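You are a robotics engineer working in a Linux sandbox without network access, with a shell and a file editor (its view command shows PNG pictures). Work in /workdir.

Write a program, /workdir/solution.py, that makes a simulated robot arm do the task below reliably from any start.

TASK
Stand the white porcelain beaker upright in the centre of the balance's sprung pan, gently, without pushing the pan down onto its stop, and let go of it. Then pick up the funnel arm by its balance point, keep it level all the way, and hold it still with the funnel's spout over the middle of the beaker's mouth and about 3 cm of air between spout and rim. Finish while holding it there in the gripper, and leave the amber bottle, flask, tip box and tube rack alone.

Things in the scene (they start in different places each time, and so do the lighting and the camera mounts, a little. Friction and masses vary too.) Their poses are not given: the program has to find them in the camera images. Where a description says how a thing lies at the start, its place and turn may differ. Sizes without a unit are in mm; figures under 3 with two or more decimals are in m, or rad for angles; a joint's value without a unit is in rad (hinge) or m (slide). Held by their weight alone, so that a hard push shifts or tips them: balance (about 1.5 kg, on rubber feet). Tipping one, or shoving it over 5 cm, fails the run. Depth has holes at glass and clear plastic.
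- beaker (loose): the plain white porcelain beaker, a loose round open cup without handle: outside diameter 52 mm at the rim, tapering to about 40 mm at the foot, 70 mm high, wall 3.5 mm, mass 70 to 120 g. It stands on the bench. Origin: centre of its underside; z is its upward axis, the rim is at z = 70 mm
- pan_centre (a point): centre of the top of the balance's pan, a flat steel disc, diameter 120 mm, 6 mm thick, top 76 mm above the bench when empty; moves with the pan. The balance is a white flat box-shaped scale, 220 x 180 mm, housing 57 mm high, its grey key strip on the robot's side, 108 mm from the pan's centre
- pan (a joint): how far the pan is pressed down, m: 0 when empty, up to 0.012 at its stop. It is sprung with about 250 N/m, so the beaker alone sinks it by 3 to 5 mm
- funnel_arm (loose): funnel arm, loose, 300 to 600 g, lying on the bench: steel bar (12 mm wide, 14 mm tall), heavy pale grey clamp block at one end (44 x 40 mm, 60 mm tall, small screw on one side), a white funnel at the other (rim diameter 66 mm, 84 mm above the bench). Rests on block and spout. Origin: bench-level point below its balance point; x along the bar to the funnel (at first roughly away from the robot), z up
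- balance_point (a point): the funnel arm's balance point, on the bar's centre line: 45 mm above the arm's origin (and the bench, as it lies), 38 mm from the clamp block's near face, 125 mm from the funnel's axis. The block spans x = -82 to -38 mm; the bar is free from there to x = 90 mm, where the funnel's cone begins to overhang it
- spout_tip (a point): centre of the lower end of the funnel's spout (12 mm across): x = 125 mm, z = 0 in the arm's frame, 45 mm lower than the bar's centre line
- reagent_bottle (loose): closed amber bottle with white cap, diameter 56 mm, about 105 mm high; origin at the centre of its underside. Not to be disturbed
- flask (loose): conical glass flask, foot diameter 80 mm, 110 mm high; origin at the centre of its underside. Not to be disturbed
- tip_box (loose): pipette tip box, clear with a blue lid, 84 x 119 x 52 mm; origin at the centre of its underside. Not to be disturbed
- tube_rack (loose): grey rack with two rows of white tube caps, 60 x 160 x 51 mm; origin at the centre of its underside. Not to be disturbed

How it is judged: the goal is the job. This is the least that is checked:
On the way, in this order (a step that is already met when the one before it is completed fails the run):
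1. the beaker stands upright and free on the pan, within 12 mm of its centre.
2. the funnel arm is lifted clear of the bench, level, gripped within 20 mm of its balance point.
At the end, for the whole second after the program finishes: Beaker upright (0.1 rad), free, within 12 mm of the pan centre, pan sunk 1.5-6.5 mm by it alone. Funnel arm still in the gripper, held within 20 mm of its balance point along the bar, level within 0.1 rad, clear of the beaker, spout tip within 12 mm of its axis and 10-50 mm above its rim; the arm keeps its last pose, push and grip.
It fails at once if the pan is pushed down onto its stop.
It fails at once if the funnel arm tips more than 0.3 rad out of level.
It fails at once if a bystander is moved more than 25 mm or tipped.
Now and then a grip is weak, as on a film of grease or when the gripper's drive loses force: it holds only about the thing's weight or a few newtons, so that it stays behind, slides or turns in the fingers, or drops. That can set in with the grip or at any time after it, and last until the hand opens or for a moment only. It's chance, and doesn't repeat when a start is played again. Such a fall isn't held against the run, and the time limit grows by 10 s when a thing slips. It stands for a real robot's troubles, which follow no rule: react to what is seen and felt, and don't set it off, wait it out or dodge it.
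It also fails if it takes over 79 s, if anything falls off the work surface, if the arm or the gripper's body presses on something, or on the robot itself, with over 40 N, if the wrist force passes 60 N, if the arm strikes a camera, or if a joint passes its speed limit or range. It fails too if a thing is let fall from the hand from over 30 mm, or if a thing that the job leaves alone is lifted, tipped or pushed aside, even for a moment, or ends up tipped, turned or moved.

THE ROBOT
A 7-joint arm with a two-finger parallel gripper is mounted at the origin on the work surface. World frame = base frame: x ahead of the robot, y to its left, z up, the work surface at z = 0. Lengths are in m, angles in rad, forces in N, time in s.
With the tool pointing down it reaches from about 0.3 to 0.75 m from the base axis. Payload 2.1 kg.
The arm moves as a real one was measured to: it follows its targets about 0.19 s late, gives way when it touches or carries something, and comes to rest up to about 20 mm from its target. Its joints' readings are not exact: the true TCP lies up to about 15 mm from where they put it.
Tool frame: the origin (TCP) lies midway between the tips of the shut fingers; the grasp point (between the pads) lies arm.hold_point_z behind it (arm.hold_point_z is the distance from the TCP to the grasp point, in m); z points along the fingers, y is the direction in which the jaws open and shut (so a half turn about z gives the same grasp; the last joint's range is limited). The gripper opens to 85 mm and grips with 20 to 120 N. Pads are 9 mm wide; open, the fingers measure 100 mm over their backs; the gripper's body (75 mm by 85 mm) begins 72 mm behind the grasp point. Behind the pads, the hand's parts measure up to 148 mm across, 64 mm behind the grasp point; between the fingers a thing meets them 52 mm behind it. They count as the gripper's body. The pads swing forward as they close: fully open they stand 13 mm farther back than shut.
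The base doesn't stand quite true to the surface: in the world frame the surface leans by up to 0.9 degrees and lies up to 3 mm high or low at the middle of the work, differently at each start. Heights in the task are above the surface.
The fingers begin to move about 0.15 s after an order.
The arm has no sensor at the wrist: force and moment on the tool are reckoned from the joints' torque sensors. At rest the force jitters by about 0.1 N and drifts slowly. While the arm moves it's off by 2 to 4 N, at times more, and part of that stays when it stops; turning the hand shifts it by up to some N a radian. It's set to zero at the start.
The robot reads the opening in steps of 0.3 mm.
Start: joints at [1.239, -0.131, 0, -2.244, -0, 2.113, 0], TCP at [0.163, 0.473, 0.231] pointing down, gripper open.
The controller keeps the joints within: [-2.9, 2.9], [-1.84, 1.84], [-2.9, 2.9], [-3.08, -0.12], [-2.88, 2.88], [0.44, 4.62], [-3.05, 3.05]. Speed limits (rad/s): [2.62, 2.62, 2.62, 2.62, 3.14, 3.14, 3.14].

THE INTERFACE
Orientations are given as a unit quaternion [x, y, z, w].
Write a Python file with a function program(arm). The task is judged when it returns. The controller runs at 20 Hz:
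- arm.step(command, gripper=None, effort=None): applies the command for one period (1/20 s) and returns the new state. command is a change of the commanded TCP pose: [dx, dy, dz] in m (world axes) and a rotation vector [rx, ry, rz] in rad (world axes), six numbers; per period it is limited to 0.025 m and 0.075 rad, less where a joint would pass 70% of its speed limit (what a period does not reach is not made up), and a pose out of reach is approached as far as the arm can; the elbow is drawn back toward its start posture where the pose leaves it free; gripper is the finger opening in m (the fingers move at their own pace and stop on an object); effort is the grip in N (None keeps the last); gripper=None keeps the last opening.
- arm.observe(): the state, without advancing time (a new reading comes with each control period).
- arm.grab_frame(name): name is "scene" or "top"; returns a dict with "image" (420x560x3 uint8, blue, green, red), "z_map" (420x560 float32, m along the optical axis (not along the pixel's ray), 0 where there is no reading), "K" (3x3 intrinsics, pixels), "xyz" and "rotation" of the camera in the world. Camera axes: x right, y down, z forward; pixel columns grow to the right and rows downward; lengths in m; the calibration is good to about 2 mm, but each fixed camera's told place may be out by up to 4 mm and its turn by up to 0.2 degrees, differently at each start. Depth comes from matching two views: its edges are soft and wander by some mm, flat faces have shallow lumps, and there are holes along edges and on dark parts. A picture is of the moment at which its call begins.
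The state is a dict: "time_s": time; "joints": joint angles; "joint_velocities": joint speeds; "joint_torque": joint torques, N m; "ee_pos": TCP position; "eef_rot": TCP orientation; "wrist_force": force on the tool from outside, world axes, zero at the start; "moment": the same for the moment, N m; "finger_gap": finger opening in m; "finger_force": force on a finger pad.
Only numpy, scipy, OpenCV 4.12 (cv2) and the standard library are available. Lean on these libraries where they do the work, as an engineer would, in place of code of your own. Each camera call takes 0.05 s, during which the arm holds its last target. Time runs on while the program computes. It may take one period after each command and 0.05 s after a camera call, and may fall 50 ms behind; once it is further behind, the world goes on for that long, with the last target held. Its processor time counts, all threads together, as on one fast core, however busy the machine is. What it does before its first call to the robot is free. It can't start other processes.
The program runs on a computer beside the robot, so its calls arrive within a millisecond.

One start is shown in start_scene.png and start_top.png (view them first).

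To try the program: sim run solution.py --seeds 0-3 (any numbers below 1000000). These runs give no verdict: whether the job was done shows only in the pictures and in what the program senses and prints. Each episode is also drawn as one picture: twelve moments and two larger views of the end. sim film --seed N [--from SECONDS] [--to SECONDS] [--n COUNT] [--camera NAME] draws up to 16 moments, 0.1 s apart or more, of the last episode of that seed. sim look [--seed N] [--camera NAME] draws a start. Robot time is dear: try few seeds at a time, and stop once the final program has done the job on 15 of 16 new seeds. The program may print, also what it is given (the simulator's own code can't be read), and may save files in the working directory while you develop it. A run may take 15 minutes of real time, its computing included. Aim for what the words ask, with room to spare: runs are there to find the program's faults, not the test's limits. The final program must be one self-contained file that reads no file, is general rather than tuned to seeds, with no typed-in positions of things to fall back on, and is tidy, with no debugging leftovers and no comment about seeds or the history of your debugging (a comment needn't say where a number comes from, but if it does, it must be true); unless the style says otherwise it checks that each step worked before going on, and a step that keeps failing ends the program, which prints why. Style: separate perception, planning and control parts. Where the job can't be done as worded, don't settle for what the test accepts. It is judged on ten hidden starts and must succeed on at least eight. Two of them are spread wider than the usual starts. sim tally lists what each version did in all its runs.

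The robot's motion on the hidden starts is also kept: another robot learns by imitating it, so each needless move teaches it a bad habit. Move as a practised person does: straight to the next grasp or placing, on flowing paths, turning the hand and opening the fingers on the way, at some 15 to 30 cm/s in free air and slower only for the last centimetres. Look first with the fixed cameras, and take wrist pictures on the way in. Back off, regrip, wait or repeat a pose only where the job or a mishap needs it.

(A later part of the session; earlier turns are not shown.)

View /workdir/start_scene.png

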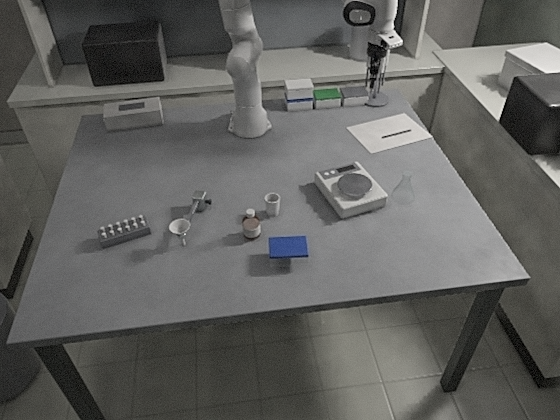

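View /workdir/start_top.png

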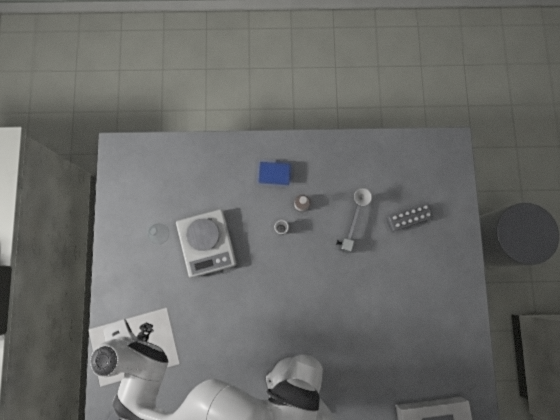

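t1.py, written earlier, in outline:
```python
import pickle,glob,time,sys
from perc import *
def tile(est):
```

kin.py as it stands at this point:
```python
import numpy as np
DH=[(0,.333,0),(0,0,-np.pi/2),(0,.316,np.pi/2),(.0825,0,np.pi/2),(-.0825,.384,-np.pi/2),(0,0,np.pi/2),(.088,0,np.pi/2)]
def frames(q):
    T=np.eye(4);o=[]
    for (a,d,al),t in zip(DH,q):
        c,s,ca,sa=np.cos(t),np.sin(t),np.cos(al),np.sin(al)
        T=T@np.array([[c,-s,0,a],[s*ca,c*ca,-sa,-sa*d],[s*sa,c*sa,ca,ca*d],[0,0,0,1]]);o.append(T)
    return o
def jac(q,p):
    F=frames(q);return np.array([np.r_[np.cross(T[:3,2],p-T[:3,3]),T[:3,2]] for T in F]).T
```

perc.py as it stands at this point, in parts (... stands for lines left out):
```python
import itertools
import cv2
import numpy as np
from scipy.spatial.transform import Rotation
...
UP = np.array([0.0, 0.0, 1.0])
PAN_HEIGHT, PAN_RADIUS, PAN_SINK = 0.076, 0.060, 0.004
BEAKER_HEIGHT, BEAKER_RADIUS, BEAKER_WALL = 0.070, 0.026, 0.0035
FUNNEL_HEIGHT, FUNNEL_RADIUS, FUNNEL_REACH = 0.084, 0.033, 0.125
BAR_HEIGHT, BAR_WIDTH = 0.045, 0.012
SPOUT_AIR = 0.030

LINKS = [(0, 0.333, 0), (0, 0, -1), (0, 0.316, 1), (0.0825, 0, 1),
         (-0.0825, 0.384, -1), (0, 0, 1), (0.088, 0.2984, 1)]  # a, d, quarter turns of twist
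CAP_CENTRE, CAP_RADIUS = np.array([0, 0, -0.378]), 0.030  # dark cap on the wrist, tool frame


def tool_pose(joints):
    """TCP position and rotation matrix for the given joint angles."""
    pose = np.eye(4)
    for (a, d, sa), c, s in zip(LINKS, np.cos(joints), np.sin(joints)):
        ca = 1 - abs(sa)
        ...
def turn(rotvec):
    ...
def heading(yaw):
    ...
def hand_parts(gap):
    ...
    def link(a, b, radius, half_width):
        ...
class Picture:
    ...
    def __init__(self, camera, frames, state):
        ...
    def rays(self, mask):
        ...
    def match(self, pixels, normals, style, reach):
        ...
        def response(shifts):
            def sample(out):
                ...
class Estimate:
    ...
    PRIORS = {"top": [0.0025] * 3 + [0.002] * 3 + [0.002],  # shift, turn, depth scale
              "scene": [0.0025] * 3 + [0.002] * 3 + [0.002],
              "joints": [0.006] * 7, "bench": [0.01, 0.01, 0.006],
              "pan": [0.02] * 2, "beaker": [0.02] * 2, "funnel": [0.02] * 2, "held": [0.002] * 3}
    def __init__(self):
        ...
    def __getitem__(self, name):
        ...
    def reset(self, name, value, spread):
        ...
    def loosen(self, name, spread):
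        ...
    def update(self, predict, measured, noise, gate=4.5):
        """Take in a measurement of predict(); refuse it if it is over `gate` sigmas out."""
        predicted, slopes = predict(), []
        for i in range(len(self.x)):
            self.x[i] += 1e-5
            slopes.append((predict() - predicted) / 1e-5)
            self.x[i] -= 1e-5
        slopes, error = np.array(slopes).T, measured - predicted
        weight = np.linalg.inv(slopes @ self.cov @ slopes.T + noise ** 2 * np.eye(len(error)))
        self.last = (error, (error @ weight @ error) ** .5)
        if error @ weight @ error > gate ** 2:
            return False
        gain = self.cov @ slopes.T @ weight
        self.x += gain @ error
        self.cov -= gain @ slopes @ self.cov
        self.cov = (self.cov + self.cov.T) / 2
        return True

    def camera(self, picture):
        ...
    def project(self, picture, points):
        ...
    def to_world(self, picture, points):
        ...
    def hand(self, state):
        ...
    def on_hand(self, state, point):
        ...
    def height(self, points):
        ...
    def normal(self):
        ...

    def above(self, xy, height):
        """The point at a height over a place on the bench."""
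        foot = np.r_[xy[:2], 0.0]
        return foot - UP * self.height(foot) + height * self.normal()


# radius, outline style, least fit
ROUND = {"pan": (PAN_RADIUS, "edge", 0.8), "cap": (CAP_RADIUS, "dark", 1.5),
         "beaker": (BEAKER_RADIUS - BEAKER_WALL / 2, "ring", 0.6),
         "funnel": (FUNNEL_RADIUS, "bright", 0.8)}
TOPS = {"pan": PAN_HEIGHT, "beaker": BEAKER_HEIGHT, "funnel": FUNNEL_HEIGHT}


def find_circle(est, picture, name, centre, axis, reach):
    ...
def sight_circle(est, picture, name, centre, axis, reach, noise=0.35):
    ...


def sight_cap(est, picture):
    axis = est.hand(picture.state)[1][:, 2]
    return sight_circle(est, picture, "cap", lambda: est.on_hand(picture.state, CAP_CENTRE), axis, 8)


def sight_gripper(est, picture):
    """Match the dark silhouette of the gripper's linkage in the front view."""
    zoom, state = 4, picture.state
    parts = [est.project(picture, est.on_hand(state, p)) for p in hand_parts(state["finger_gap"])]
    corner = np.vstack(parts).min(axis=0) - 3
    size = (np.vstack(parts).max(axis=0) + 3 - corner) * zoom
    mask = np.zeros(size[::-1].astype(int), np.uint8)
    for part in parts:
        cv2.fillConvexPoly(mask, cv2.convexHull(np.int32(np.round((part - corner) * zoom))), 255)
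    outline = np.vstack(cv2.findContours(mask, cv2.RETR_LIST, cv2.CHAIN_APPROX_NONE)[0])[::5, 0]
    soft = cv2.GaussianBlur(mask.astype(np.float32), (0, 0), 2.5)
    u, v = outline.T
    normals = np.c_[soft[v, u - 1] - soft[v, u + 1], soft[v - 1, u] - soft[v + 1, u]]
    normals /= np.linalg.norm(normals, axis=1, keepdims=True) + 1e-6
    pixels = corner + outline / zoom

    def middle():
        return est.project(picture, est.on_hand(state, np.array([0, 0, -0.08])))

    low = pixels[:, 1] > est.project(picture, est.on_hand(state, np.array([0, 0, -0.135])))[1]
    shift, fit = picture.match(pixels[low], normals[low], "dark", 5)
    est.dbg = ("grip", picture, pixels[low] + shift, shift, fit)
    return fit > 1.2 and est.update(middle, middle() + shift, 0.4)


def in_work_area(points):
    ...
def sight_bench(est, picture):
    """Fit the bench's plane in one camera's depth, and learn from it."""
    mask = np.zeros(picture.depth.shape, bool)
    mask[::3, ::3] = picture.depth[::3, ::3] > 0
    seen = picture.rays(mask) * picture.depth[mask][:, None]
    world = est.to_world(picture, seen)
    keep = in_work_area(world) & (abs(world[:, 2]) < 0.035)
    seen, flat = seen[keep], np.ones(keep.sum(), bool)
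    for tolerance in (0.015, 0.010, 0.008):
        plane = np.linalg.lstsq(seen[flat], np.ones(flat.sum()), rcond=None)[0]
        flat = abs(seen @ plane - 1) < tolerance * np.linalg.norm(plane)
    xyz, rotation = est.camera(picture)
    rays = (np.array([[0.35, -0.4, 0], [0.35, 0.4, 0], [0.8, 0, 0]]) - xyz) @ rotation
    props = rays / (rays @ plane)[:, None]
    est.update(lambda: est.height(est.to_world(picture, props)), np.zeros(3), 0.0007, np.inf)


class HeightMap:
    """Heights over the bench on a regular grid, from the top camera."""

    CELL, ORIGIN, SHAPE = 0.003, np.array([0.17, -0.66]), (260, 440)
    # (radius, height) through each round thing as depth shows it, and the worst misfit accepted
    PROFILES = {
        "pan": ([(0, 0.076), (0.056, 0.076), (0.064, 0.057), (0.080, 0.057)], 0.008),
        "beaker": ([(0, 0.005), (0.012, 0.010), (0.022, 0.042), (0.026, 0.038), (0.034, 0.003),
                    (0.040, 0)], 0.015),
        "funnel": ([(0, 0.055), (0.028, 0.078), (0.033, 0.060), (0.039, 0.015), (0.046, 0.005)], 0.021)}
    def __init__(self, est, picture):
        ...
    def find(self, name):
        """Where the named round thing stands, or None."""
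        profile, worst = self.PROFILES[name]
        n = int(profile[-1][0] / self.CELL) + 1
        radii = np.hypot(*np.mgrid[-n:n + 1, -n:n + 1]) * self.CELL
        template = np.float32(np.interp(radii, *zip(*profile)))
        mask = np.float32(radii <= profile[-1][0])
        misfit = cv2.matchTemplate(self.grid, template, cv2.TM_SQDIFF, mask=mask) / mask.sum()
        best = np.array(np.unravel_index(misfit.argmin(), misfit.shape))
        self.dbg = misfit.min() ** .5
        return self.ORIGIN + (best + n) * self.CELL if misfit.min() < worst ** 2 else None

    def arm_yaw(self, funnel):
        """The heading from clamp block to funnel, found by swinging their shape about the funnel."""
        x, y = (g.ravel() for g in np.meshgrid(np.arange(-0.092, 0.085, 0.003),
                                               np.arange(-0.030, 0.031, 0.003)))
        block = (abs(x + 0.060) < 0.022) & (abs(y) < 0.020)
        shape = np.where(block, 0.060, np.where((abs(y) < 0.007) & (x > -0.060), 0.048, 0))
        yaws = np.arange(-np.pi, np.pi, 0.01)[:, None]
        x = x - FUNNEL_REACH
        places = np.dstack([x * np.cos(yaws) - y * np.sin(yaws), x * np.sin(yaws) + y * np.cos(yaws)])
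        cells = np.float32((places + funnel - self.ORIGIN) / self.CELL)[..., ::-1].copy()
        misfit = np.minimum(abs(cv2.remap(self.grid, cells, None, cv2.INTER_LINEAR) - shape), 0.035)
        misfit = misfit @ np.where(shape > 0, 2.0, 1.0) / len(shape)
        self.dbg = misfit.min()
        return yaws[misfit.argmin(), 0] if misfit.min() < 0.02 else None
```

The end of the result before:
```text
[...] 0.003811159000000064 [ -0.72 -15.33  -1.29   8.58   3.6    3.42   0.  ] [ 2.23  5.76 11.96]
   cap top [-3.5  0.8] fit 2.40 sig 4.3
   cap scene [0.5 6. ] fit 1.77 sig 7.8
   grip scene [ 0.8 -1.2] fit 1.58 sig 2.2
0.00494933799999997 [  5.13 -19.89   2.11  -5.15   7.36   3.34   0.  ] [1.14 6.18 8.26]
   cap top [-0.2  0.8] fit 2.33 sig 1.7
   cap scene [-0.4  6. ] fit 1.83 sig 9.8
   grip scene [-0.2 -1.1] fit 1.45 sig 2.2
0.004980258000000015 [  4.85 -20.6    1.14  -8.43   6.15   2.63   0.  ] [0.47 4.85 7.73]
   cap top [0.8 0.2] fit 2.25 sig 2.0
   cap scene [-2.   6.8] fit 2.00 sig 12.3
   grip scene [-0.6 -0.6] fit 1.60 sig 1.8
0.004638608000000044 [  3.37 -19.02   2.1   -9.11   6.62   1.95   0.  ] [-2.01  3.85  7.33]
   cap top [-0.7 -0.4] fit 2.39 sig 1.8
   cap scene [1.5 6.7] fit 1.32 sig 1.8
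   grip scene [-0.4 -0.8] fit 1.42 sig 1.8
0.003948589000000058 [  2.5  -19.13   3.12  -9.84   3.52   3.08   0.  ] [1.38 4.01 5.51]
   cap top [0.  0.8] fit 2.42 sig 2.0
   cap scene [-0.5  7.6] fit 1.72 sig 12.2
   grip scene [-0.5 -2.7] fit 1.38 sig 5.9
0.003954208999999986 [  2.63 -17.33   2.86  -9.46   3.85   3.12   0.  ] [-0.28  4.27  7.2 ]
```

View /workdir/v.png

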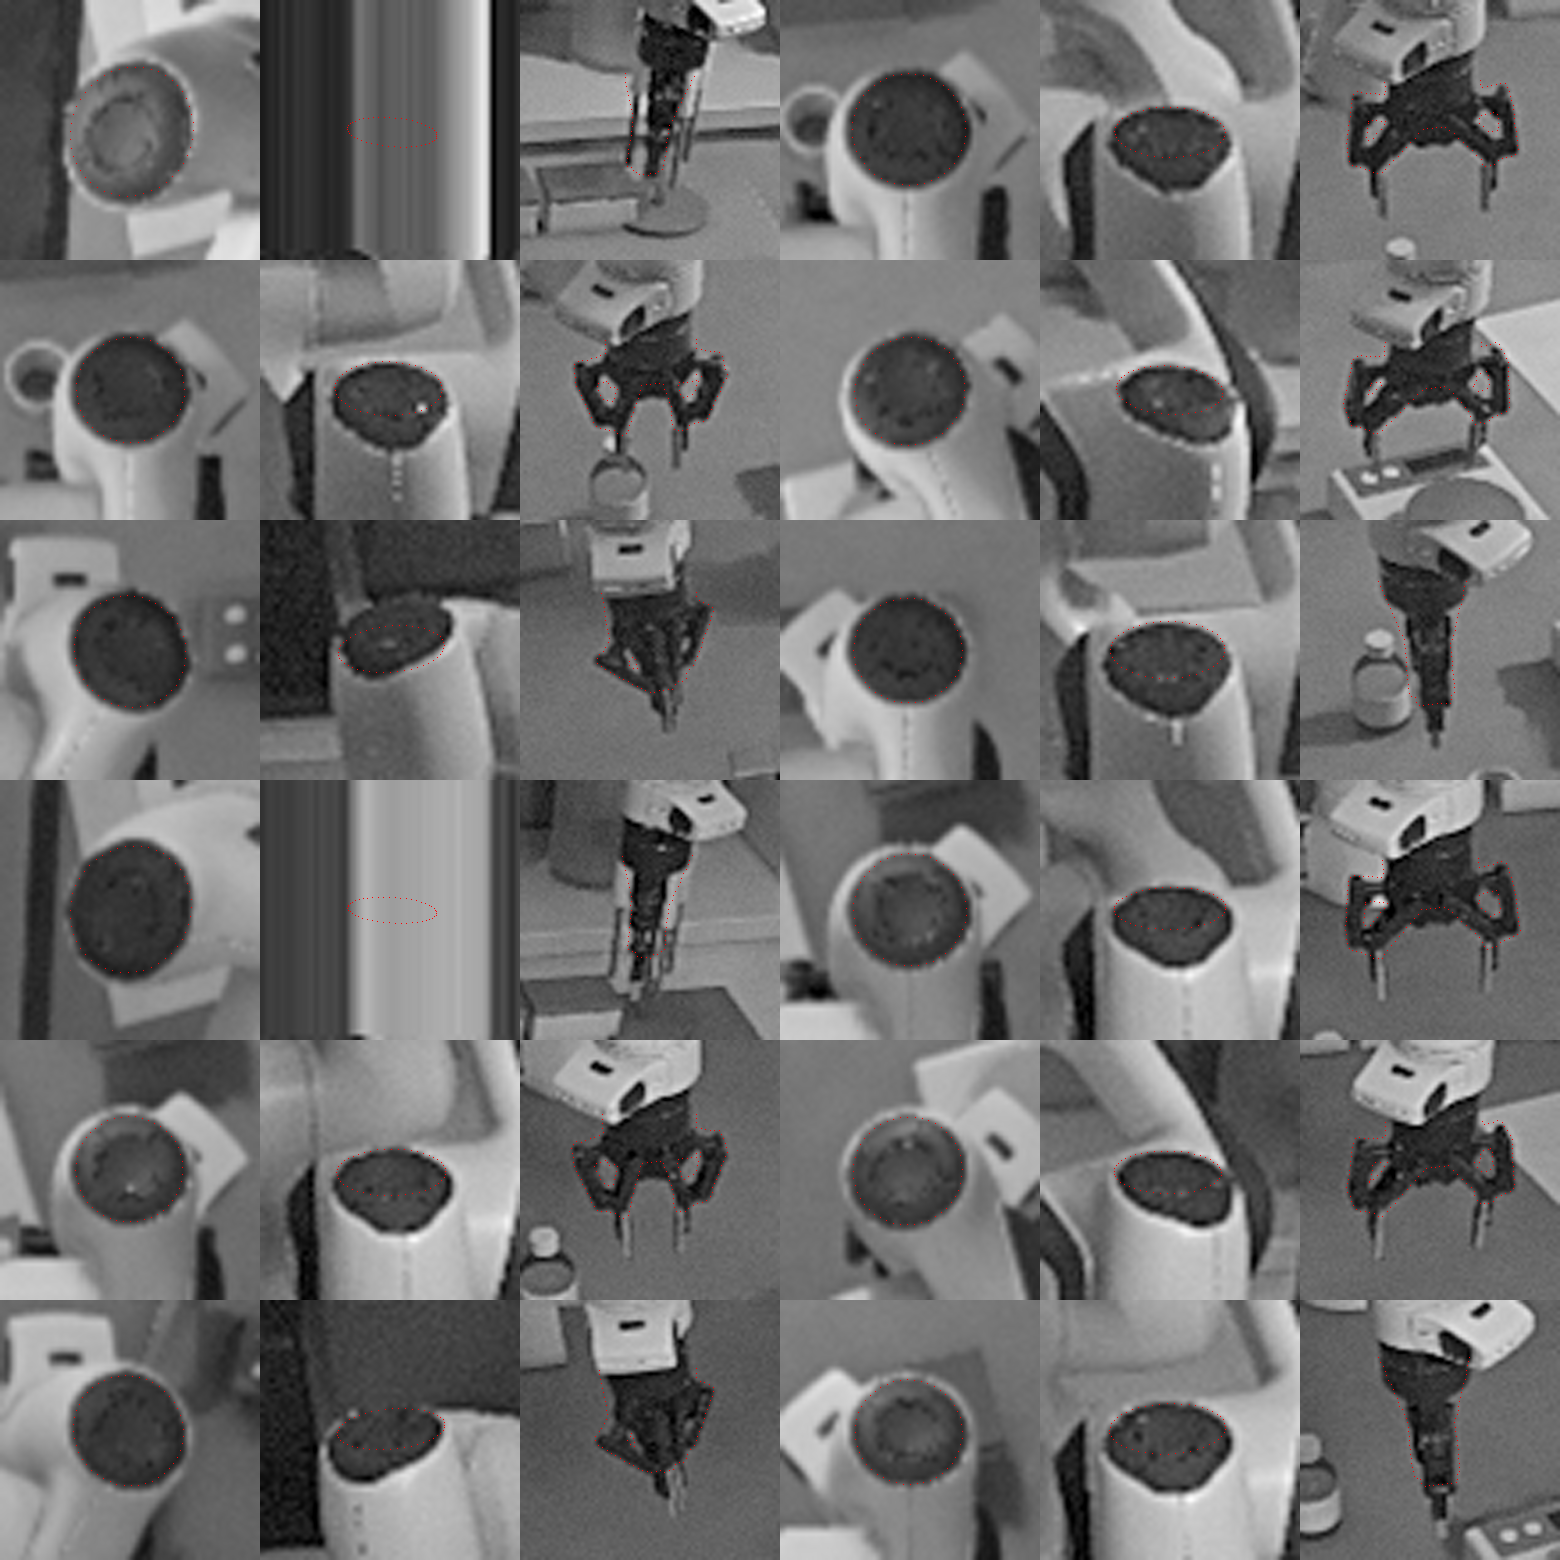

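```bash
cd /workdir; export OMP_NUM_THREADS=1 OPENBLAS_NUM_THREADS=1; cat > t2.py <<'E'
import pickle,glob,io,contextlib
from t1 import *
from kin import frames
from scipy.optimize import minimize
D=[]
for fn in sorted(glob.glob('d2/*')):
    log,shots=pickle.load(open(fn,'rb'))
    with contextlib.redirect_stdout(io.StringIO()): est,P=start(*shots[0])
    for s,fr in shots[1:]:
        for n in fr:
            q=s['joints'].copy();q[6]=0;D.append((est,Picture(n,fr[n],s),tool_pose(q)))
th=np.linspace(0,2*np.pi,40,endpoint=False)
def curve(x): return np.c_[x[0]*np.cos(th),x[1]*np.sin(th),-.37+x[2]*np.cos(th)+x[3]*np.cos(2*th)]
def sc(x,show=False):
    t=0
    for est,p,(o,Rm) in D:
        px=est.project(p,o+curve(x/1e3)@Rm.T);n=(np.roll(px,1,0)-np.roll(px,-1,0))[:,::-1]*[1,-1];n/=np.linalg.norm(n,axis=1,keepdims=True);n*=np.sign(np.sum(n*(px-px.mean(0))))
        sh,f=p.match(px,n,'dark',8);t+=f
        if show: est.dbg=('cap',p,px+sh,sh,f);tile(est)
    return -t
r=minimize(sc,[30,30,10,0],method='Nelder-Mead',options=dict(initial_simplex=np.r_[[[30,30,10,0]],[30,30,10,0]+2*np.eye(4)],xatol=.1,fatol=.01));print(r.x,r.fun);del tiles[:];sc(r.x,True)
cv2.imwrite('v2.png',np.vstack([np.hstack(tiles[i:i+5]) for i in range(0,20,5)]))
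E
python3 t2.py; python3 t1.py a >/dev/null
```

View /workdir/v2.png

View /workdir/v.png

```text
[33.56 32.69  8.15  1.99] -59.637229919433594
   cap top [-1.1 -1. ] fit 2.94 sig 0.6
   cap scene [ 1.1 -0.4] fit 3.13 sig 0.6
   cap top [-1.  -0.8] fit 2.94 sig 0.6
   cap scene [ 1.  -0.4] fit 3.18 sig 0.6
   cap top [-1.  -0.7] fit 2.89 sig 0.6
   cap scene [ 0.6 -0.5] fit 3.11 sig 0.6
   cap top [-1.4 -1.1] fit 2.90 sig 0.6
   cap scene [1.2 0.2] fit 2.27 sig 0.6
   cap top [-1.2 -0.8] fit 2.94 sig 0.6
   cap scene [ 1.1 -0.2] fit 3.16 sig 0.6
   cap top [-1.5  1. ] fit 2.88 sig 0.5
   cap scene [1.5 0.3] fit 3.30 sig 0.5
   cap top [-1.4  1.1] fit 2.85 sig 0.5
   cap scene [1.3 0.2] fit 3.28 sig 0.5
   cap top [-1.   1.3] fit 2.81 sig 0.5
   cap scene [0.7 0.3] fit 3.35 sig 0.5
   cap top [-1.6  0.5] fit 2.90 sig 0.5
   cap scene [1.7 0.7] fit 2.71 sig 0.5
   cap top [-1.6  1.1] fit 2.81 sig 0.5
   cap scene [1.6 0.4] fit 3.29 sig 0.5
```

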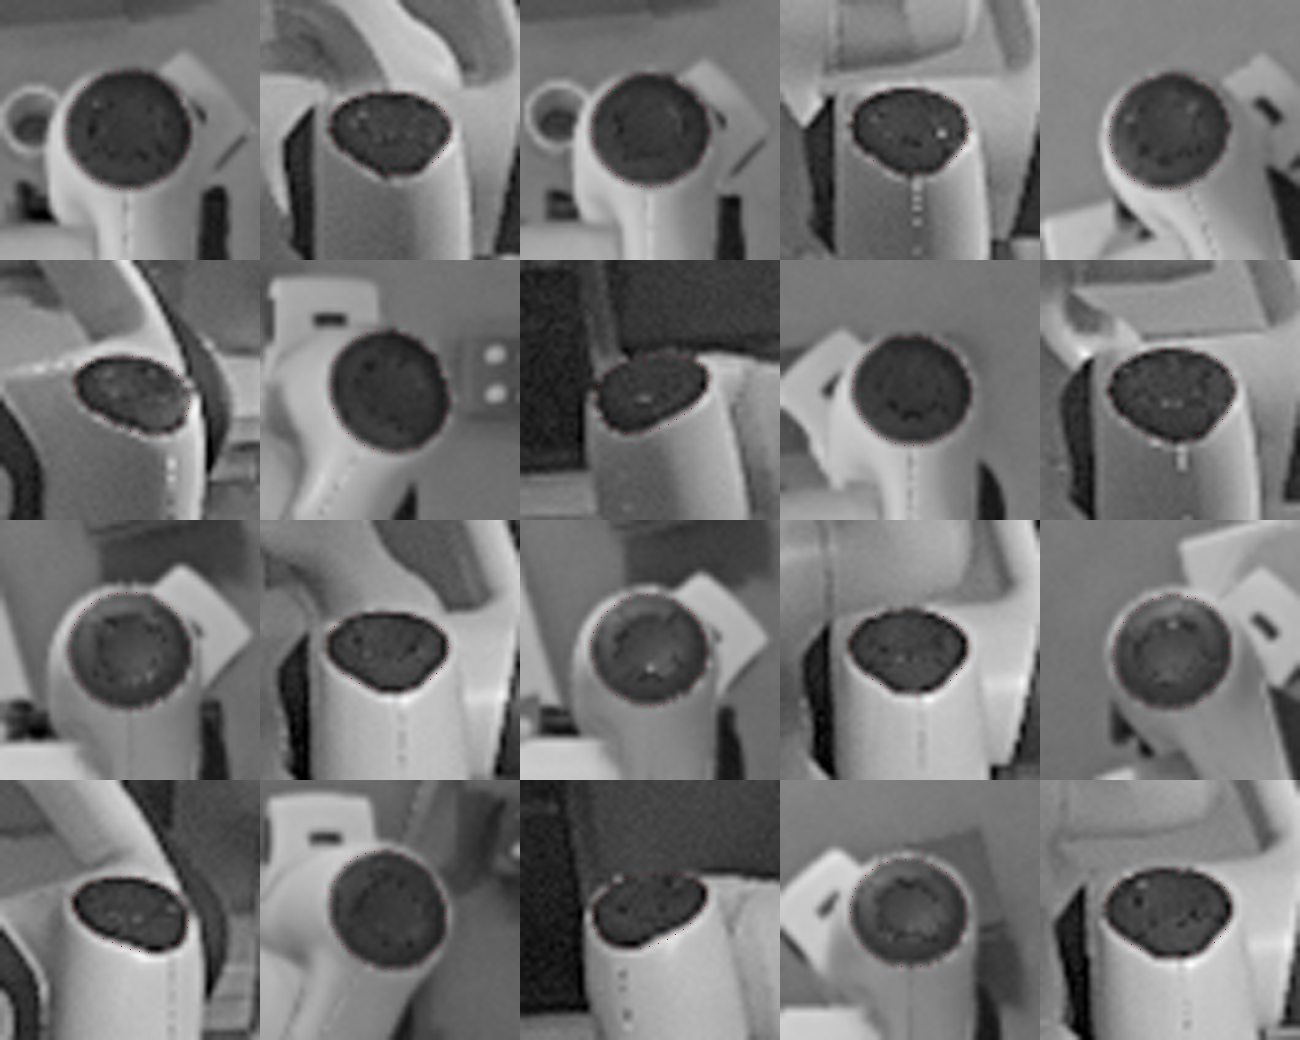

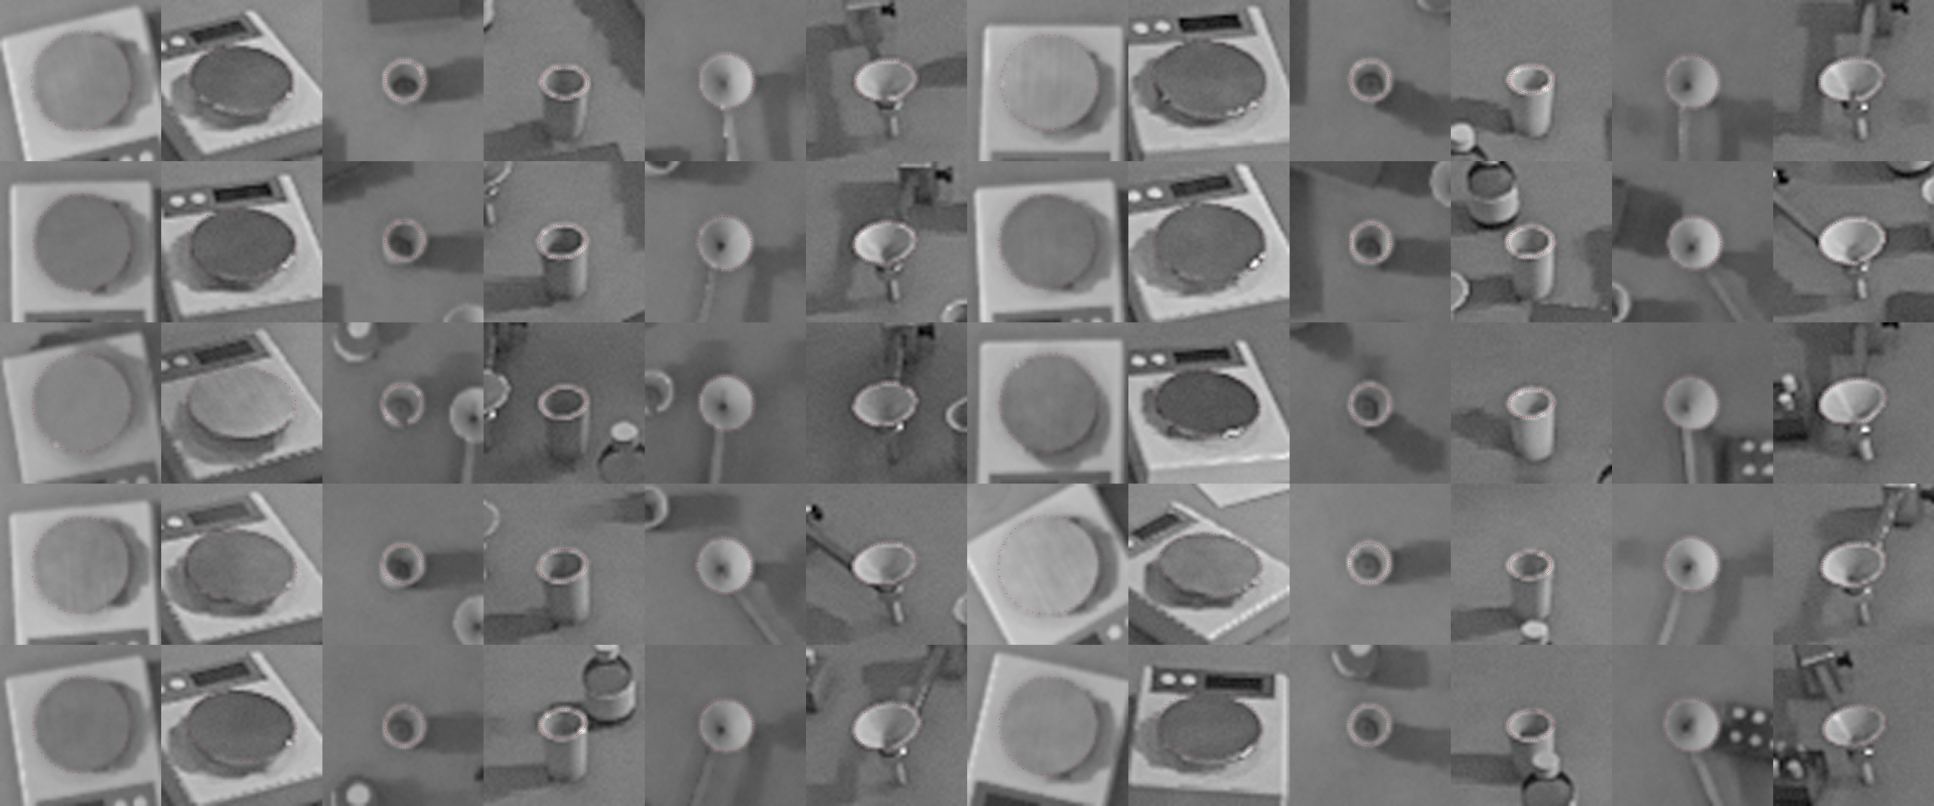

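```bash
cd /workdir; python3 - <<'E'
s=open('perc.py').read()
s=s.replace('''CAP_CENTRE, CAP_RADIUS = np.array([0, 0, -0.378]), 0.030  # dark cap on the wrist, tool frame
''','''ANGLES = np.linspace(0, 2 * np.pi, 48, endpoint=False)
# Edge of the dark cap on top of the wrist, in the tool frame with the last joint at zero.
CAP_EDGE = np.c_[0.0335 * np.cos(ANGLES), 0.0327 * np.sin(ANGLES),
                 -0.370 + 0.008 * np.cos(ANGLES) + 0.002 * np.cos(2 * ANGLES)]
''')
a=s.index('# radius, outline style');b=s.index('def sight_gripper')
s=s[:a]+'''# Radius and look of each round top, the least fit that counts as seeing it, its height as it stands.
ROUND = {"pan": (PAN_RADIUS, "edge", 0.9, PAN_HEIGHT),
         "beaker": (BEAKER_RADIUS - BEAKER_WALL / 2, "ring", 1.2, BEAKER_HEIGHT),
         "funnel": (FUNNEL_RADIUS, "bright", 1.3, FUNNEL_HEIGHT)}


def sight_loop(est, picture, loop, style, least, reach, noise=0.35):
    """Find the closed curve loop(), which depends on the estimate, and learn from where it is."""
    pixels = est.project(picture, loop())
    middle = pixels.mean(axis=0)
    normals = (np.roll(pixels, 1, 0) - np.roll(pixels, -1, 0))[:, ::-1] * [1, -1]
    normals /= np.linalg.norm(normals, axis=1, keepdims=True)
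    normals *= np.sign(np.sum(normals * (pixels - middle)))
    shift, fit = picture.match(pixels, normals, style, reach)
    return fit > least and est.update(lambda: est.project(picture, loop()).mean(axis=0),
                                      middle + shift, noise)


def sight_round(est, picture, name, centre, reach):
    """Find the level, round top of a thing, expected at centre()."""
    radius, style, least, _ = ROUND[name]
    circle = radius * np.c_[np.cos(ANGLES), np.sin(ANGLES), 0 * ANGLES]
    return sight_loop(est, picture, lambda: centre() + circle, style, least, reach)


def sight_cap(est, picture):
    """Find the dark cap on the wrist, which both cameras see."""
    edge = CAP_EDGE @ turn(UP * picture.state["joints"][6])
    return sight_loop(est, picture, lambda: est.on_hand(picture.state, edge), "dark", 2.0, 6)


'''+s[b:]
s=s.replace('''    est.dbg = ("grip", picture, pixels[low] + shift, shift, fit)\n''','').replace("        self.dbg = misfit.min() ** .5\n","").replace("        self.dbg = misfit.min()\n","").replace("        self.last = (error, (error @ weight @ error) ** .5)\n","")
s=s.replace('(0.046, 0.005)], 0.021)}','(0.046, 0.005)], 0.023)}')
open('perc.py','w').write(s)
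E
cat > rest.py <<'E'


# -------------------------------------------------------------------- planning
# A pose is six numbers: TCP position, the hand's lean about x and y, and its yaw.

BEAKER_GRIP_HEIGHT, BEAKER_OPENING, BEAKER_EFFORT = 0.038, 0.074, 40
BAR_OPENING, BAR_EFFORT = 0.034, 110
DOWN = np.diag([1.0, -1.0, -1.0])


def pose_rotation(pose):
    return turn([pose[3], pose[4], 0]) @ turn(UP * pose[5]) @ DOWN


def upright_pose(est, position, yaw):
    """A pose with the hand square to the bench."""
    return np.r_[position, np.cross(UP, est.normal())[:2], yaw]


def ease(u):
    u = np.clip(u, 0, 1)
    return u ** 3 * (10 - 15 * u + 6 * u * u)


def time_to_cover(distance, whole, duration):
    """When an eased stroke has covered part of its length."""
    u = np.linspace(0, 1, 50)
    return duration * np.interp(distance / max(whole, 1e-6), ease(u), u)


def stroke_time(change):
    length = np.linalg.norm(change[:3])
    return max(0.45 + length / 0.25, 2.6 * np.sqrt(length), 0.4 + np.linalg.norm(change[3:]) / 0.8)


def plan_hop(start, goal, leave, arrive):
    """Overlapping (start time, duration, change) strokes: up, across and down.

    The TCP travels only above z = `leave`, and is over the goal before it sinks below `arrive`.
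    """
    top = max(start[2], goal[2], leave + 0.025, arrive + 0.025)
    rise, fall = np.zeros(6), np.zeros(6)
    rise[2], fall[2] = top - start[2], goal[2] - top
    across = goal - start - rise - fall
    t_rise, t_across, t_fall = stroke_time(rise), stroke_time(across), 1.2 * stroke_time(fall)
    span = np.linalg.norm(across[:2]) + 0.1 * abs(across[5])
    slack = time_to_cover(0.004, span, t_across)
    begin = max(0, time_to_cover(leave - start[2], rise[2], t_rise) - slack)
    sink = max(begin + t_across - slack - time_to_cover(top - arrive, -fall[2], t_fall), begin)
    return [(0, t_rise, rise), (begin, t_across, across), (sink, t_fall, fall)]


def distance_to_segment(points, a, b):
    a, along = a[:2], b[:2] - a[:2]
    share = np.clip((points[:, :2] - a) @ along / max(along @ along, 1e-9), 0, 1)
    return np.linalg.norm(points[:, :2] - a - share[:, None] * along, axis=1)


def tallest_between(obstacles, a, b, radius):
    """Height of the tallest thing within a radius of the way from a to b."""
    return obstacles[distance_to_segment(obstacles, a, b) < radius, 2].max(initial=0)


def hand_clearance(obstacles, xy, height, yaw, opening):
    """The least distance from the open hand, its TCP at a height over xy, to an obstacle."""
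    local = abs((obstacles[:, :2] - xy) @ turn(UP * yaw)[:2, :2])
    boxes = [(0.007, opening / 2 + 0.008, 0), (0.020, opening / 2 + 0.036, 0.040), (0.040, 0.045, 0.090)]
    return min(np.linalg.norm(np.maximum(np.c_[local - [dx, dy], height + dz - obstacles[:, 2]], 0),
                              axis=1).min(initial=1) for dx, dy, dz in boxes)


def choose_beaker_yaw(obstacles, xy):
    """Keep the fingers off the neighbours, and otherwise leave the front camera a view between them."""
    near = obstacles[np.linalg.norm(obstacles[:, :2] - xy, axis=1) < 0.13]

    def cost(yaw):
        room = hand_clearance(near, xy, BEAKER_GRIP_HEIGHT, yaw, BEAKER_OPENING)
        return abs(yaw) + 150 * max(0, 0.022 - room)

    return min(np.arange(-1.5, 1.51, 0.1), key=cost)


def choose_holding_yaw(xy, yaw):
    """The heading nearest to `yaw` that puts the funnel over xy from within easy reach."""
    def cost(candidate):
        reach = np.linalg.norm(xy - FUNNEL_REACH * heading(candidate)[:2])
        return abs(candidate - yaw) + 50 * max(0, abs(reach - 0.53) - 0.17) + 2 * max(0, abs(candidate) - 0.9)

    return min(yaw + np.arange(-40, 41) * 0.05, key=cost)


# --------------------------------------------------------------------- control

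class Slipped(Exception):
    """The thing is not, or no longer, properly in the fingers."""


class Failed(Exception):
    """The job can't go on."""


class Servo:
    """Makes the calibrated hand follow a sum of eased strokes, against the arm's lag, friction and sag."""

    LAG, GAIN, RESET_RATE = 0.19, 0.5, 4.0
    TRIM_LIMIT = np.array([0.035] * 3 + [0.06] * 3)

    def __init__(self, arm, est):
        self.arm, self.est, self.state = arm, est, arm.observe()
        self.position = np.array(self.state["ee_pos"])
        self.rotation = Rotation.from_quat(self.state["eef_rot"]).as_matrix()
        self.origin = np.r_[self.position, 0, 0, np.arctan2(self.rotation[1, 0], self.rotation[0, 0])]
        self.strokes, self.trim = [], np.zeros(6)
        self.opening, self.effort, self.least_gap = None, None, None

    @property
    def now(self):
        return self.state["time_s"]

    def reference(self, time):
        return self.origin + sum(ease((time - start) / duration) * change
                                 for start, duration, change in self.strokes)

    @property
    def goal(self):
        return self.reference(np.inf)

    @property
    def end(self):
        """When the hand is due at its goal."""
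        return max((start + duration for start, duration, _ in self.strokes), default=0) + self.LAG

    def add(self, strokes):
        """Lay strokes over the motion under way, timed from now."""
        self.state = self.arm.observe()
        self.strokes += [(self.now + start, duration, change) for start, duration, change in strokes]

    def steer(self, goal):
        """Bend the motion under way toward a slightly changed goal."""
        self.add([(0, stroke_time(goal - self.goal), goal - self.goal)])

    def halt(self):
        """Drop the rest of the plan and brake."""
        here = self.reference(self.now)
        speed = (here - self.reference(self.now - 0.05)) / 0.05
        run_out = speed * 0.6 / 1.875
        self.origin, self.strokes = here - run_out / 2, [(self.now - 0.3, 0.6, run_out)]

    def error(self):
        wanted = self.reference(self.now - self.LAG)
        position, rotation = self.est.hand(self.state)
        return np.r_[wanted[:3] - position, cv2.Rodrigues(pose_rotation(wanted) @ rotation.T)[0].ravel()]

    def step(self, adapt=True):
        self.state = self.arm.observe()
        error = self.error()
        if adapt:
            self.trim = np.clip(self.trim + self.RESET_RATE * 0.05 * error, -self.TRIM_LIMIT, self.TRIM_LIMIT)
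        push, wanted = self.trim + self.GAIN * error, self.reference(self.now + 0.05)
        shift = wanted[:3] + push[:3] - self.position
        twist = cv2.Rodrigues(turn(push[3:]) @ pose_rotation(wanted) @ self.rotation.T)[0].ravel()
        shift *= 0.024 / max(np.linalg.norm(shift), 0.024)
        twist *= 0.070 / max(np.linalg.norm(twist), 0.070)
        self.position, self.rotation = self.position + shift, turn(twist) @ self.rotation
        self.state = self.arm.step(np.r_[shift, twist], gripper=self.opening, effort=self.effort)
        if self.least_gap is not None and self.state["finger_gap"] < self.least_gap:
            raise Slipped("it left the fingers")

    def run_until(self, time):
        while self.now < time - 0.025:
            self.step()

    def settle(self, tolerance=0.0015, patience=0.8):
        """Finish the motion, and go on only as long as the hand is still off its goal."""
        self.run_until(self.end - 0.15)
        deadline = self.now + patience
        while np.linalg.norm(self.error()[:3]) > tolerance and self.now < deadline:
            self.step()

    def grip(self, width, effort):
        """Close on a thing of the given width, and watch from then on that it stays."""
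        self.opening, self.effort = 0.0, effort
        gaps = [self.state["finger_gap"]]
        while len(gaps) < 30 and (len(gaps) < 7 or gaps[-3] - gaps[-1] > 0.0005):
            self.step(adapt=False)
            gaps.append(self.state["finger_gap"])
        if abs(gaps[-1] - width) > 0.007:
            raise Slipped(f"the fingers closed to {1000 * gaps[-1]:.0f} mm")
        self.least_gap = gaps[-1] - 0.006

    def release(self, opening):
        self.opening, self.least_gap = opening, None
        deadline = self.now + 1.2
        while self.state["finger_gap"] < opening - 0.008 and self.now < deadline:
            self.step(adapt=False)

    def look(self, camera, frames=1):
        state = self.arm.observe()
        picture = Picture(camera, [self.arm.grab_frame(camera) for _ in range(frames)], state)
        self.state = self.arm.observe()
        return picture


# ------------------------------------------------------------------------ task

class Job:
    def __init__(self, arm):
        self.est = Estimate()
        self.servo = Servo(arm, self.est)
        self.bar_grip_height = BAR_HEIGHT - arm.hold_point_z
        self.obstacles, self.arm_yaw = None, None

    def survey(self):
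        est = self.est
        top, scene = self.servo.look("top", 2), self.servo.look("scene")
        sight_bench(est, top)
        sight_bench(est, scene)
        heights = HeightMap(est, top)
        self.obstacles = heights.obstacles
        for name in ROUND:
            place = heights.find(name)
            if place is None:
                raise Failed(f"can't find the {name}")
            est.reset(name, place, 0.008)
            for picture in top, scene:
                sight_round(est, picture, name, lambda: est.above(est[name], ROUND[name][3]), 5)
        self.arm_yaw = heights.arm_yaw(est["funnel"])
        sight_cap(est, top)

    def check_hand(self):
        """One picture from each camera, to learn where the hand really is."""
        top = self.servo.look("top")
        sight_cap(self.est, top)
        self.servo.step()
        scene = self.servo.look("scene")
        sight_cap(self.est, scene)
        sight_gripper(self.est, scene)
        return top, scene

    def level_over(self, xy, height):
        return self.est.above(xy, height)[2]

    def reach_for(self, grasp, opening, arrive):
        """Take the empty hand to the pose grasp(), refining it on the way in."""
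        servo, start, goal = self.servo, self.servo.goal, grasp()
        leave = self.level_over(start, tallest_between(self.obstacles, start, goal, 0.08) + 0.015)
        arrive = self.level_over(goal, max(arrive, tallest_between(self.obstacles, goal, goal, 0.13)) + 0.015)
        strokes = plan_hop(start, goal, leave, arrive)
        servo.add(strokes)
        begin, duration = servo.now + strokes[1][0], strokes[1][1]
        servo.run_until(begin + 0.3 * duration)
        servo.opening = opening
        for share in 0.8, 1.0:
            servo.run_until(begin + share * duration)
            self.check_hand()
            servo.steer(grasp())
        servo.settle()

    def take_hold(self, top, width, effort):
        """Grip, and note where the thing's round top lies in the hand."""
        self.servo.grip(width, effort)
        position, rotation = self.est.hand(self.servo.state)
        self.est.reset("held", (top - position) @ rotation * [1, 0, 1], [0.0015, 0.001, 0.002])

    def held_top(self, picture):
        return lambda: self.est.on_hand(picture.state, self.est["held"])

    def holding_pose(self, top, yaw):
        """The pose that puts the held thing's round top at a point."""
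        pose = upright_pose(self.est, top, yaw)
        pose[:3] -= pose_rotation(pose) @ self.est["held"]
        return pose

    def move_beaker(self):
        est, servo = self.est, self.servo
        others = self.obstacles[np.linalg.norm(self.obstacles[:, :2] - est["beaker"], axis=1) > 0.038]
        yaw = choose_beaker_yaw(others, est["beaker"])
        self.reach_for(lambda: upright_pose(est, est.above(est["beaker"], BEAKER_GRIP_HEIGHT), yaw),
                       BEAKER_OPENING, BEAKER_HEIGHT)
        self.take_hold(est.above(est["beaker"], BEAKER_HEIGHT), 2 * BEAKER_RADIUS, BEAKER_EFFORT)

        def over_pan(air):
            return self.holding_pose(est.above(est["pan"], PAN_HEIGHT + air + BEAKER_HEIGHT), 0)

        start, hover = servo.goal, over_pan(0.012)
        leave = start[2] + tallest_between(others, start, hover, 0.05) + 0.005
        strokes = plan_hop(start, hover, leave, hover[2])
        servo.add(strokes)
        servo.run_until(servo.now + strokes[1][0] + 0.95 * strokes[1][1])
        _, scene = self.check_hand()
        sight_round(est, scene, "beaker", self.held_top(scene), 5)
        servo.steer(over_pan(0.012))
        servo.run_until(servo.end - 0.5)
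        scene = servo.look("scene")
        sight_gripper(est, scene)
        sight_round(est, scene, "beaker", self.held_top(scene), 5)
        servo.add([(0, 1.1, over_pan(-PAN_SINK + 0.001) - servo.goal)])
        servo.settle()
        self.dbg()
        servo.release(BEAKER_OPENING)
        est.reset("beaker", est["pan"], 0.003)
        self.obstacles = np.vstack([others, [[*est["pan"], PAN_HEIGHT + BEAKER_HEIGHT]]])

    def hold_funnel(self):
        est, servo, yaw = self.est, self.servo, self.arm_yaw

        def grasp():
            place = est["funnel"] - FUNNEL_REACH * heading(yaw)[:2]
            return upright_pose(est, est.above(place, self.bar_grip_height), yaw)

        def rim():
            return est.above(est["beaker"], PAN_HEIGHT - PAN_SINK + BEAKER_HEIGHT)

        self.reach_for(grasp, BAR_OPENING, FUNNEL_HEIGHT)
        self.take_hold(est.above(est["funnel"], FUNNEL_HEIGHT), BAR_WIDTH, BAR_EFFORT)
        for camera in "top", "scene":
            sight_round(est, servo.look(camera), "beaker", rim, 5)
        self.dbg()
        yaw = choose_holding_yaw(est["beaker"], yaw)

        def over_beaker():
            return self.holding_pose(rim() + (SPOUT_AIR + FUNNEL_HEIGHT) * est.normal(), yaw)

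        start, goal = servo.goal, over_beaker()
        strokes = plan_hop(start, goal, start[2] + 0.115, 0)
        servo.add(strokes)
        servo.run_until(servo.now + strokes[1][0] + 0.95 * strokes[1][1])
        for picture in self.check_hand():
            sight_round(est, picture, "funnel", self.held_top(picture), 5)
        servo.steer(over_beaker())
        servo.settle()
        for picture in self.check_hand():
            sight_round(est, picture, "funnel", self.held_top(picture), 5)
        self.dbg()

    def dbg(self):
        pass


def program(arm):
    job = Job(arm)
    try:
        job.survey()
        job.move_beaker()
        job.hold_funnel()
    except (Failed, Slipped) as reason:
        print("Stopped:", reason)
E
cat > hook.py <<'E'

import pickle,sys,time,traceback
np.set_printoptions(precision=1,suppress=True,linewidth=170)
LOG={'steps':[],'pics':[],'match':[],'txt':[],'extra':[]}
_m=Picture.match;_u=Estimate.update;_s=Servo.step;_pi=Picture.__init__;_prog=program;_ji=Job.__init__
def m(self,px,n,style,reach):
    sh,f=_m(self,px,n,style,reach);LOG['match'].append([LOG['pics'].index(self),px,style,sh,f,None]);return sh,f
def u(self,*a,**k):
    r=_u(self,*a,**k)
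    if LOG['match'] and len(a[1])==2: LOG['match'][-1][5]=(r,self.x.copy())
    return r
def st(self,*a,**k):
    try: _s(self,*a,**k)
    finally: LOG['steps'].append((self.state,self.reference(self.now-self.LAG),self.error(),self.trim.copy(),self.est.x.copy()))
def pi(self,*a): _pi(self,*a);LOG['pics'].append(self)
def ji(self,*a): _ji(self,*a);LOG['job']=self
Picture.match=m;Estimate.update=u;Servo.step=st;Picture.__init__=pi;Job.__init__=ji
_rel=Servo.release
def rel(self,o):
    if EXTRA: LOG['extra'].append(Picture('scene',[self.arm.grab_frame('scene')],self.state))
    _rel(self,o)
Servo.release=rel
EXTRA=True
def program(arm):
    try: _prog(arm)
    except Exception: print(traceback.format_exc())
    j=LOG.pop('job');s=arm.observe();T=s['time_s']
    for c in('top','scene'): Picture(c,[arm.grab_frame(c) for _ in range(2)],s)
    e=j.est
    print('T %.1f'%T,'joints',e['joints']*1e3,'held',e['held']*1e3,'beaker-pan',(e['beaker']-e['pan'])*1e3,'gap %.1f'%(s['finger_gap']*1e3))
    print(' '.join('%s/%s:%.1f,%.1f,f%.1f%s'%(LOG['pics'][i].camera[0],y,*sh,f,'' if r and r[0] else '!!') for i,px,y,sh,f,r in LOG['match']))
    LOG['extra']=[LOG['pics'].index(p) for p in LOG['extra']];LOG['pics']=[p.__dict__ for p in LOG['pics']];LOG['x']=e.x
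    name='runs/%d.pkl'%abs(LOG['pics'][0]['xyz'][0]*1e7);print(name);pickle.dump(LOG,open(name,'wb'))
E
mkdir -p runs; cat perc.py rest.py > solution.py; cat solution.py hook.py > dev.py; sim run dev.py --seeds 0-1
```

```text
seed 0: ran (19.06 s, 0.16 s of it while the program computed)
  peaks (forces smoothed over 0.04 s; joint_speed as a share of its limit): {'wrist_N': 7.27, 'joint_speed': 0.3}
  printed:
    T 17.6 joints [-1.6 -0.2  6.  -1.   8.4  7.6 -0. ] held [125.1   0.  -56.2] beaker-pan [ 0.7 -1.4] gap 7.7
    t/edge:-1.3,-0.5,f1.7 s/edge:-0.5,0.1,f2.2 t/ring:0.3,1.2,f2.4 s/ring:0.3,-0.7,f2.6 t/bright:-0.9,1.7,f2.3 s/bright:0.1,-0.4,f2.6 t/dark:-0.4,-0.9,f2.3 t/dark:-1.1,-0.5,f3.0 s/dark:0.0,-1.2,f3.1 s/dark:1.5,-5.5,f1.6!! t/dark:0.2,0.3,f2.9 s/dark:-0.1,0.0,f3.1 s/dark:1.1,-5.5,f1.3!! t/dark:-0.3,0.0,f2.9 s/dark:-0.2,-0.3,f3.0 s/dark:0.8,-5.5,f1.8!! s/ring:1.8,-0.6,f2.0 s/dark:0.0,-5.5,f1.9!! s/ring:0.2,-0.2,f2.2 t/dark:-0.3,-0.3,f3.0 s/dark:0.5,-0.1,f2.6 s/dark:0.3,-5.4,f1.7!! t/dark:-0.1,0.0,f2.9 s/dark:0.1,-0.4,f3.2 s/dark:0.2,-5.4,f1.8!! t/ring:0.6,-0.3,f2.4 s/ring:0.1,-0.4,f2.6 t/dark:0.0,-0.1,f2.9 s/dark:-0.4,0.0,f3.0 s/dark:-0.6,-5.5,f1.6!! t/bright:0.1,-0.6,f1.3!! s/bright:-0.5,0.3,f1.1!! t/dark:-0.1,0.0,f2.9 s/dark:-0.1,0.1,f2.8 s/dark:-0.2,-4.9,f1.6!! t/bright:0.0,-0.3,f1.2!! s/bright:0.0,0.1,f1.2!!
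    runs/3326920.pkl
seed 1: ran (21.75 s, 0.15 s of it while the program computed)
  peaks (forces smoothed over 0.04 s; joint_speed as a share of its limit): {'wrist_N': 6.87, 'joint_speed': 0.34}
  printed:
    T 20.2 joints [ 2.3  1.4  4.7 -4.9  8.6  3.   2.1] held [125.2   0.5 -56.4] beaker-pan [-3.6 -1.1] gap 7.7
    t/edge:-0.8,0.0,f1.6 s/edge:-2.0,0.9,f2.1 t/ring:0.9,0.3,f2.4 s/ring:-0.5,0.7,f2.5 t/bright:-1.6,0.5,f2.4 s/bright:-0.1,0.4,f2.8 t/dark:-0.5,1.6,f2.8 t/dark:-0.5,0.7,f3.0 s/dark:0.1,0.6,f2.7 s/dark:1.1,-5.5,f1.3!! t/dark:-0.1,0.4,f2.9 s/dark:0.1,0.2,f3.1 s/dark:0.6,-5.3,f1.5!! t/dark:-0.1,0.0,f2.7 s/dark:-0.2,-0.1,f3.4 s/dark:1.2,-3.5,f1.6!! s/ring:1.5,-0.7,f2.0 s/dark:0.5,-4.3,f1.5!! s/ring:0.5,0.2,f1.7 t/dark:-0.1,0.0,f2.9 s/dark:0.3,0.4,f2.2 s/dark:0.0,-5.5,f1.5!! t/dark:0.0,0.1,f2.9 s/dark:0.1,-0.2,f3.1 s/dark:-0.3,-5.4,f1.3!! t/ring:0.4,1.3,f2.2 s/ring:-0.1,0.2,f2.3 t/dark:0.0,0.0,f2.8 s/dark:-0.3,-0.1,f3.2 s/dark:0.4,-5.2,f1.3!! t/bright:0.1,-0.4,f0.6!! s/bright:-0.5,0.1,f2.5 t/dark:0.1,0.0,f2.8 s/dark:-0.1,0.0,f3.2 s/dark:0.2,-5.5,f1.3!! t/bright:-0.1,-0.3,f0.7!! s/bright:-0.1,0.0,f2.6
    runs/3378048.pkl
seed 0 drawn, picture: /workdir/pics/film_16_0.png
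seed 1 drawn, picture: /workdir/pics/film_16_1.png
2 run
```

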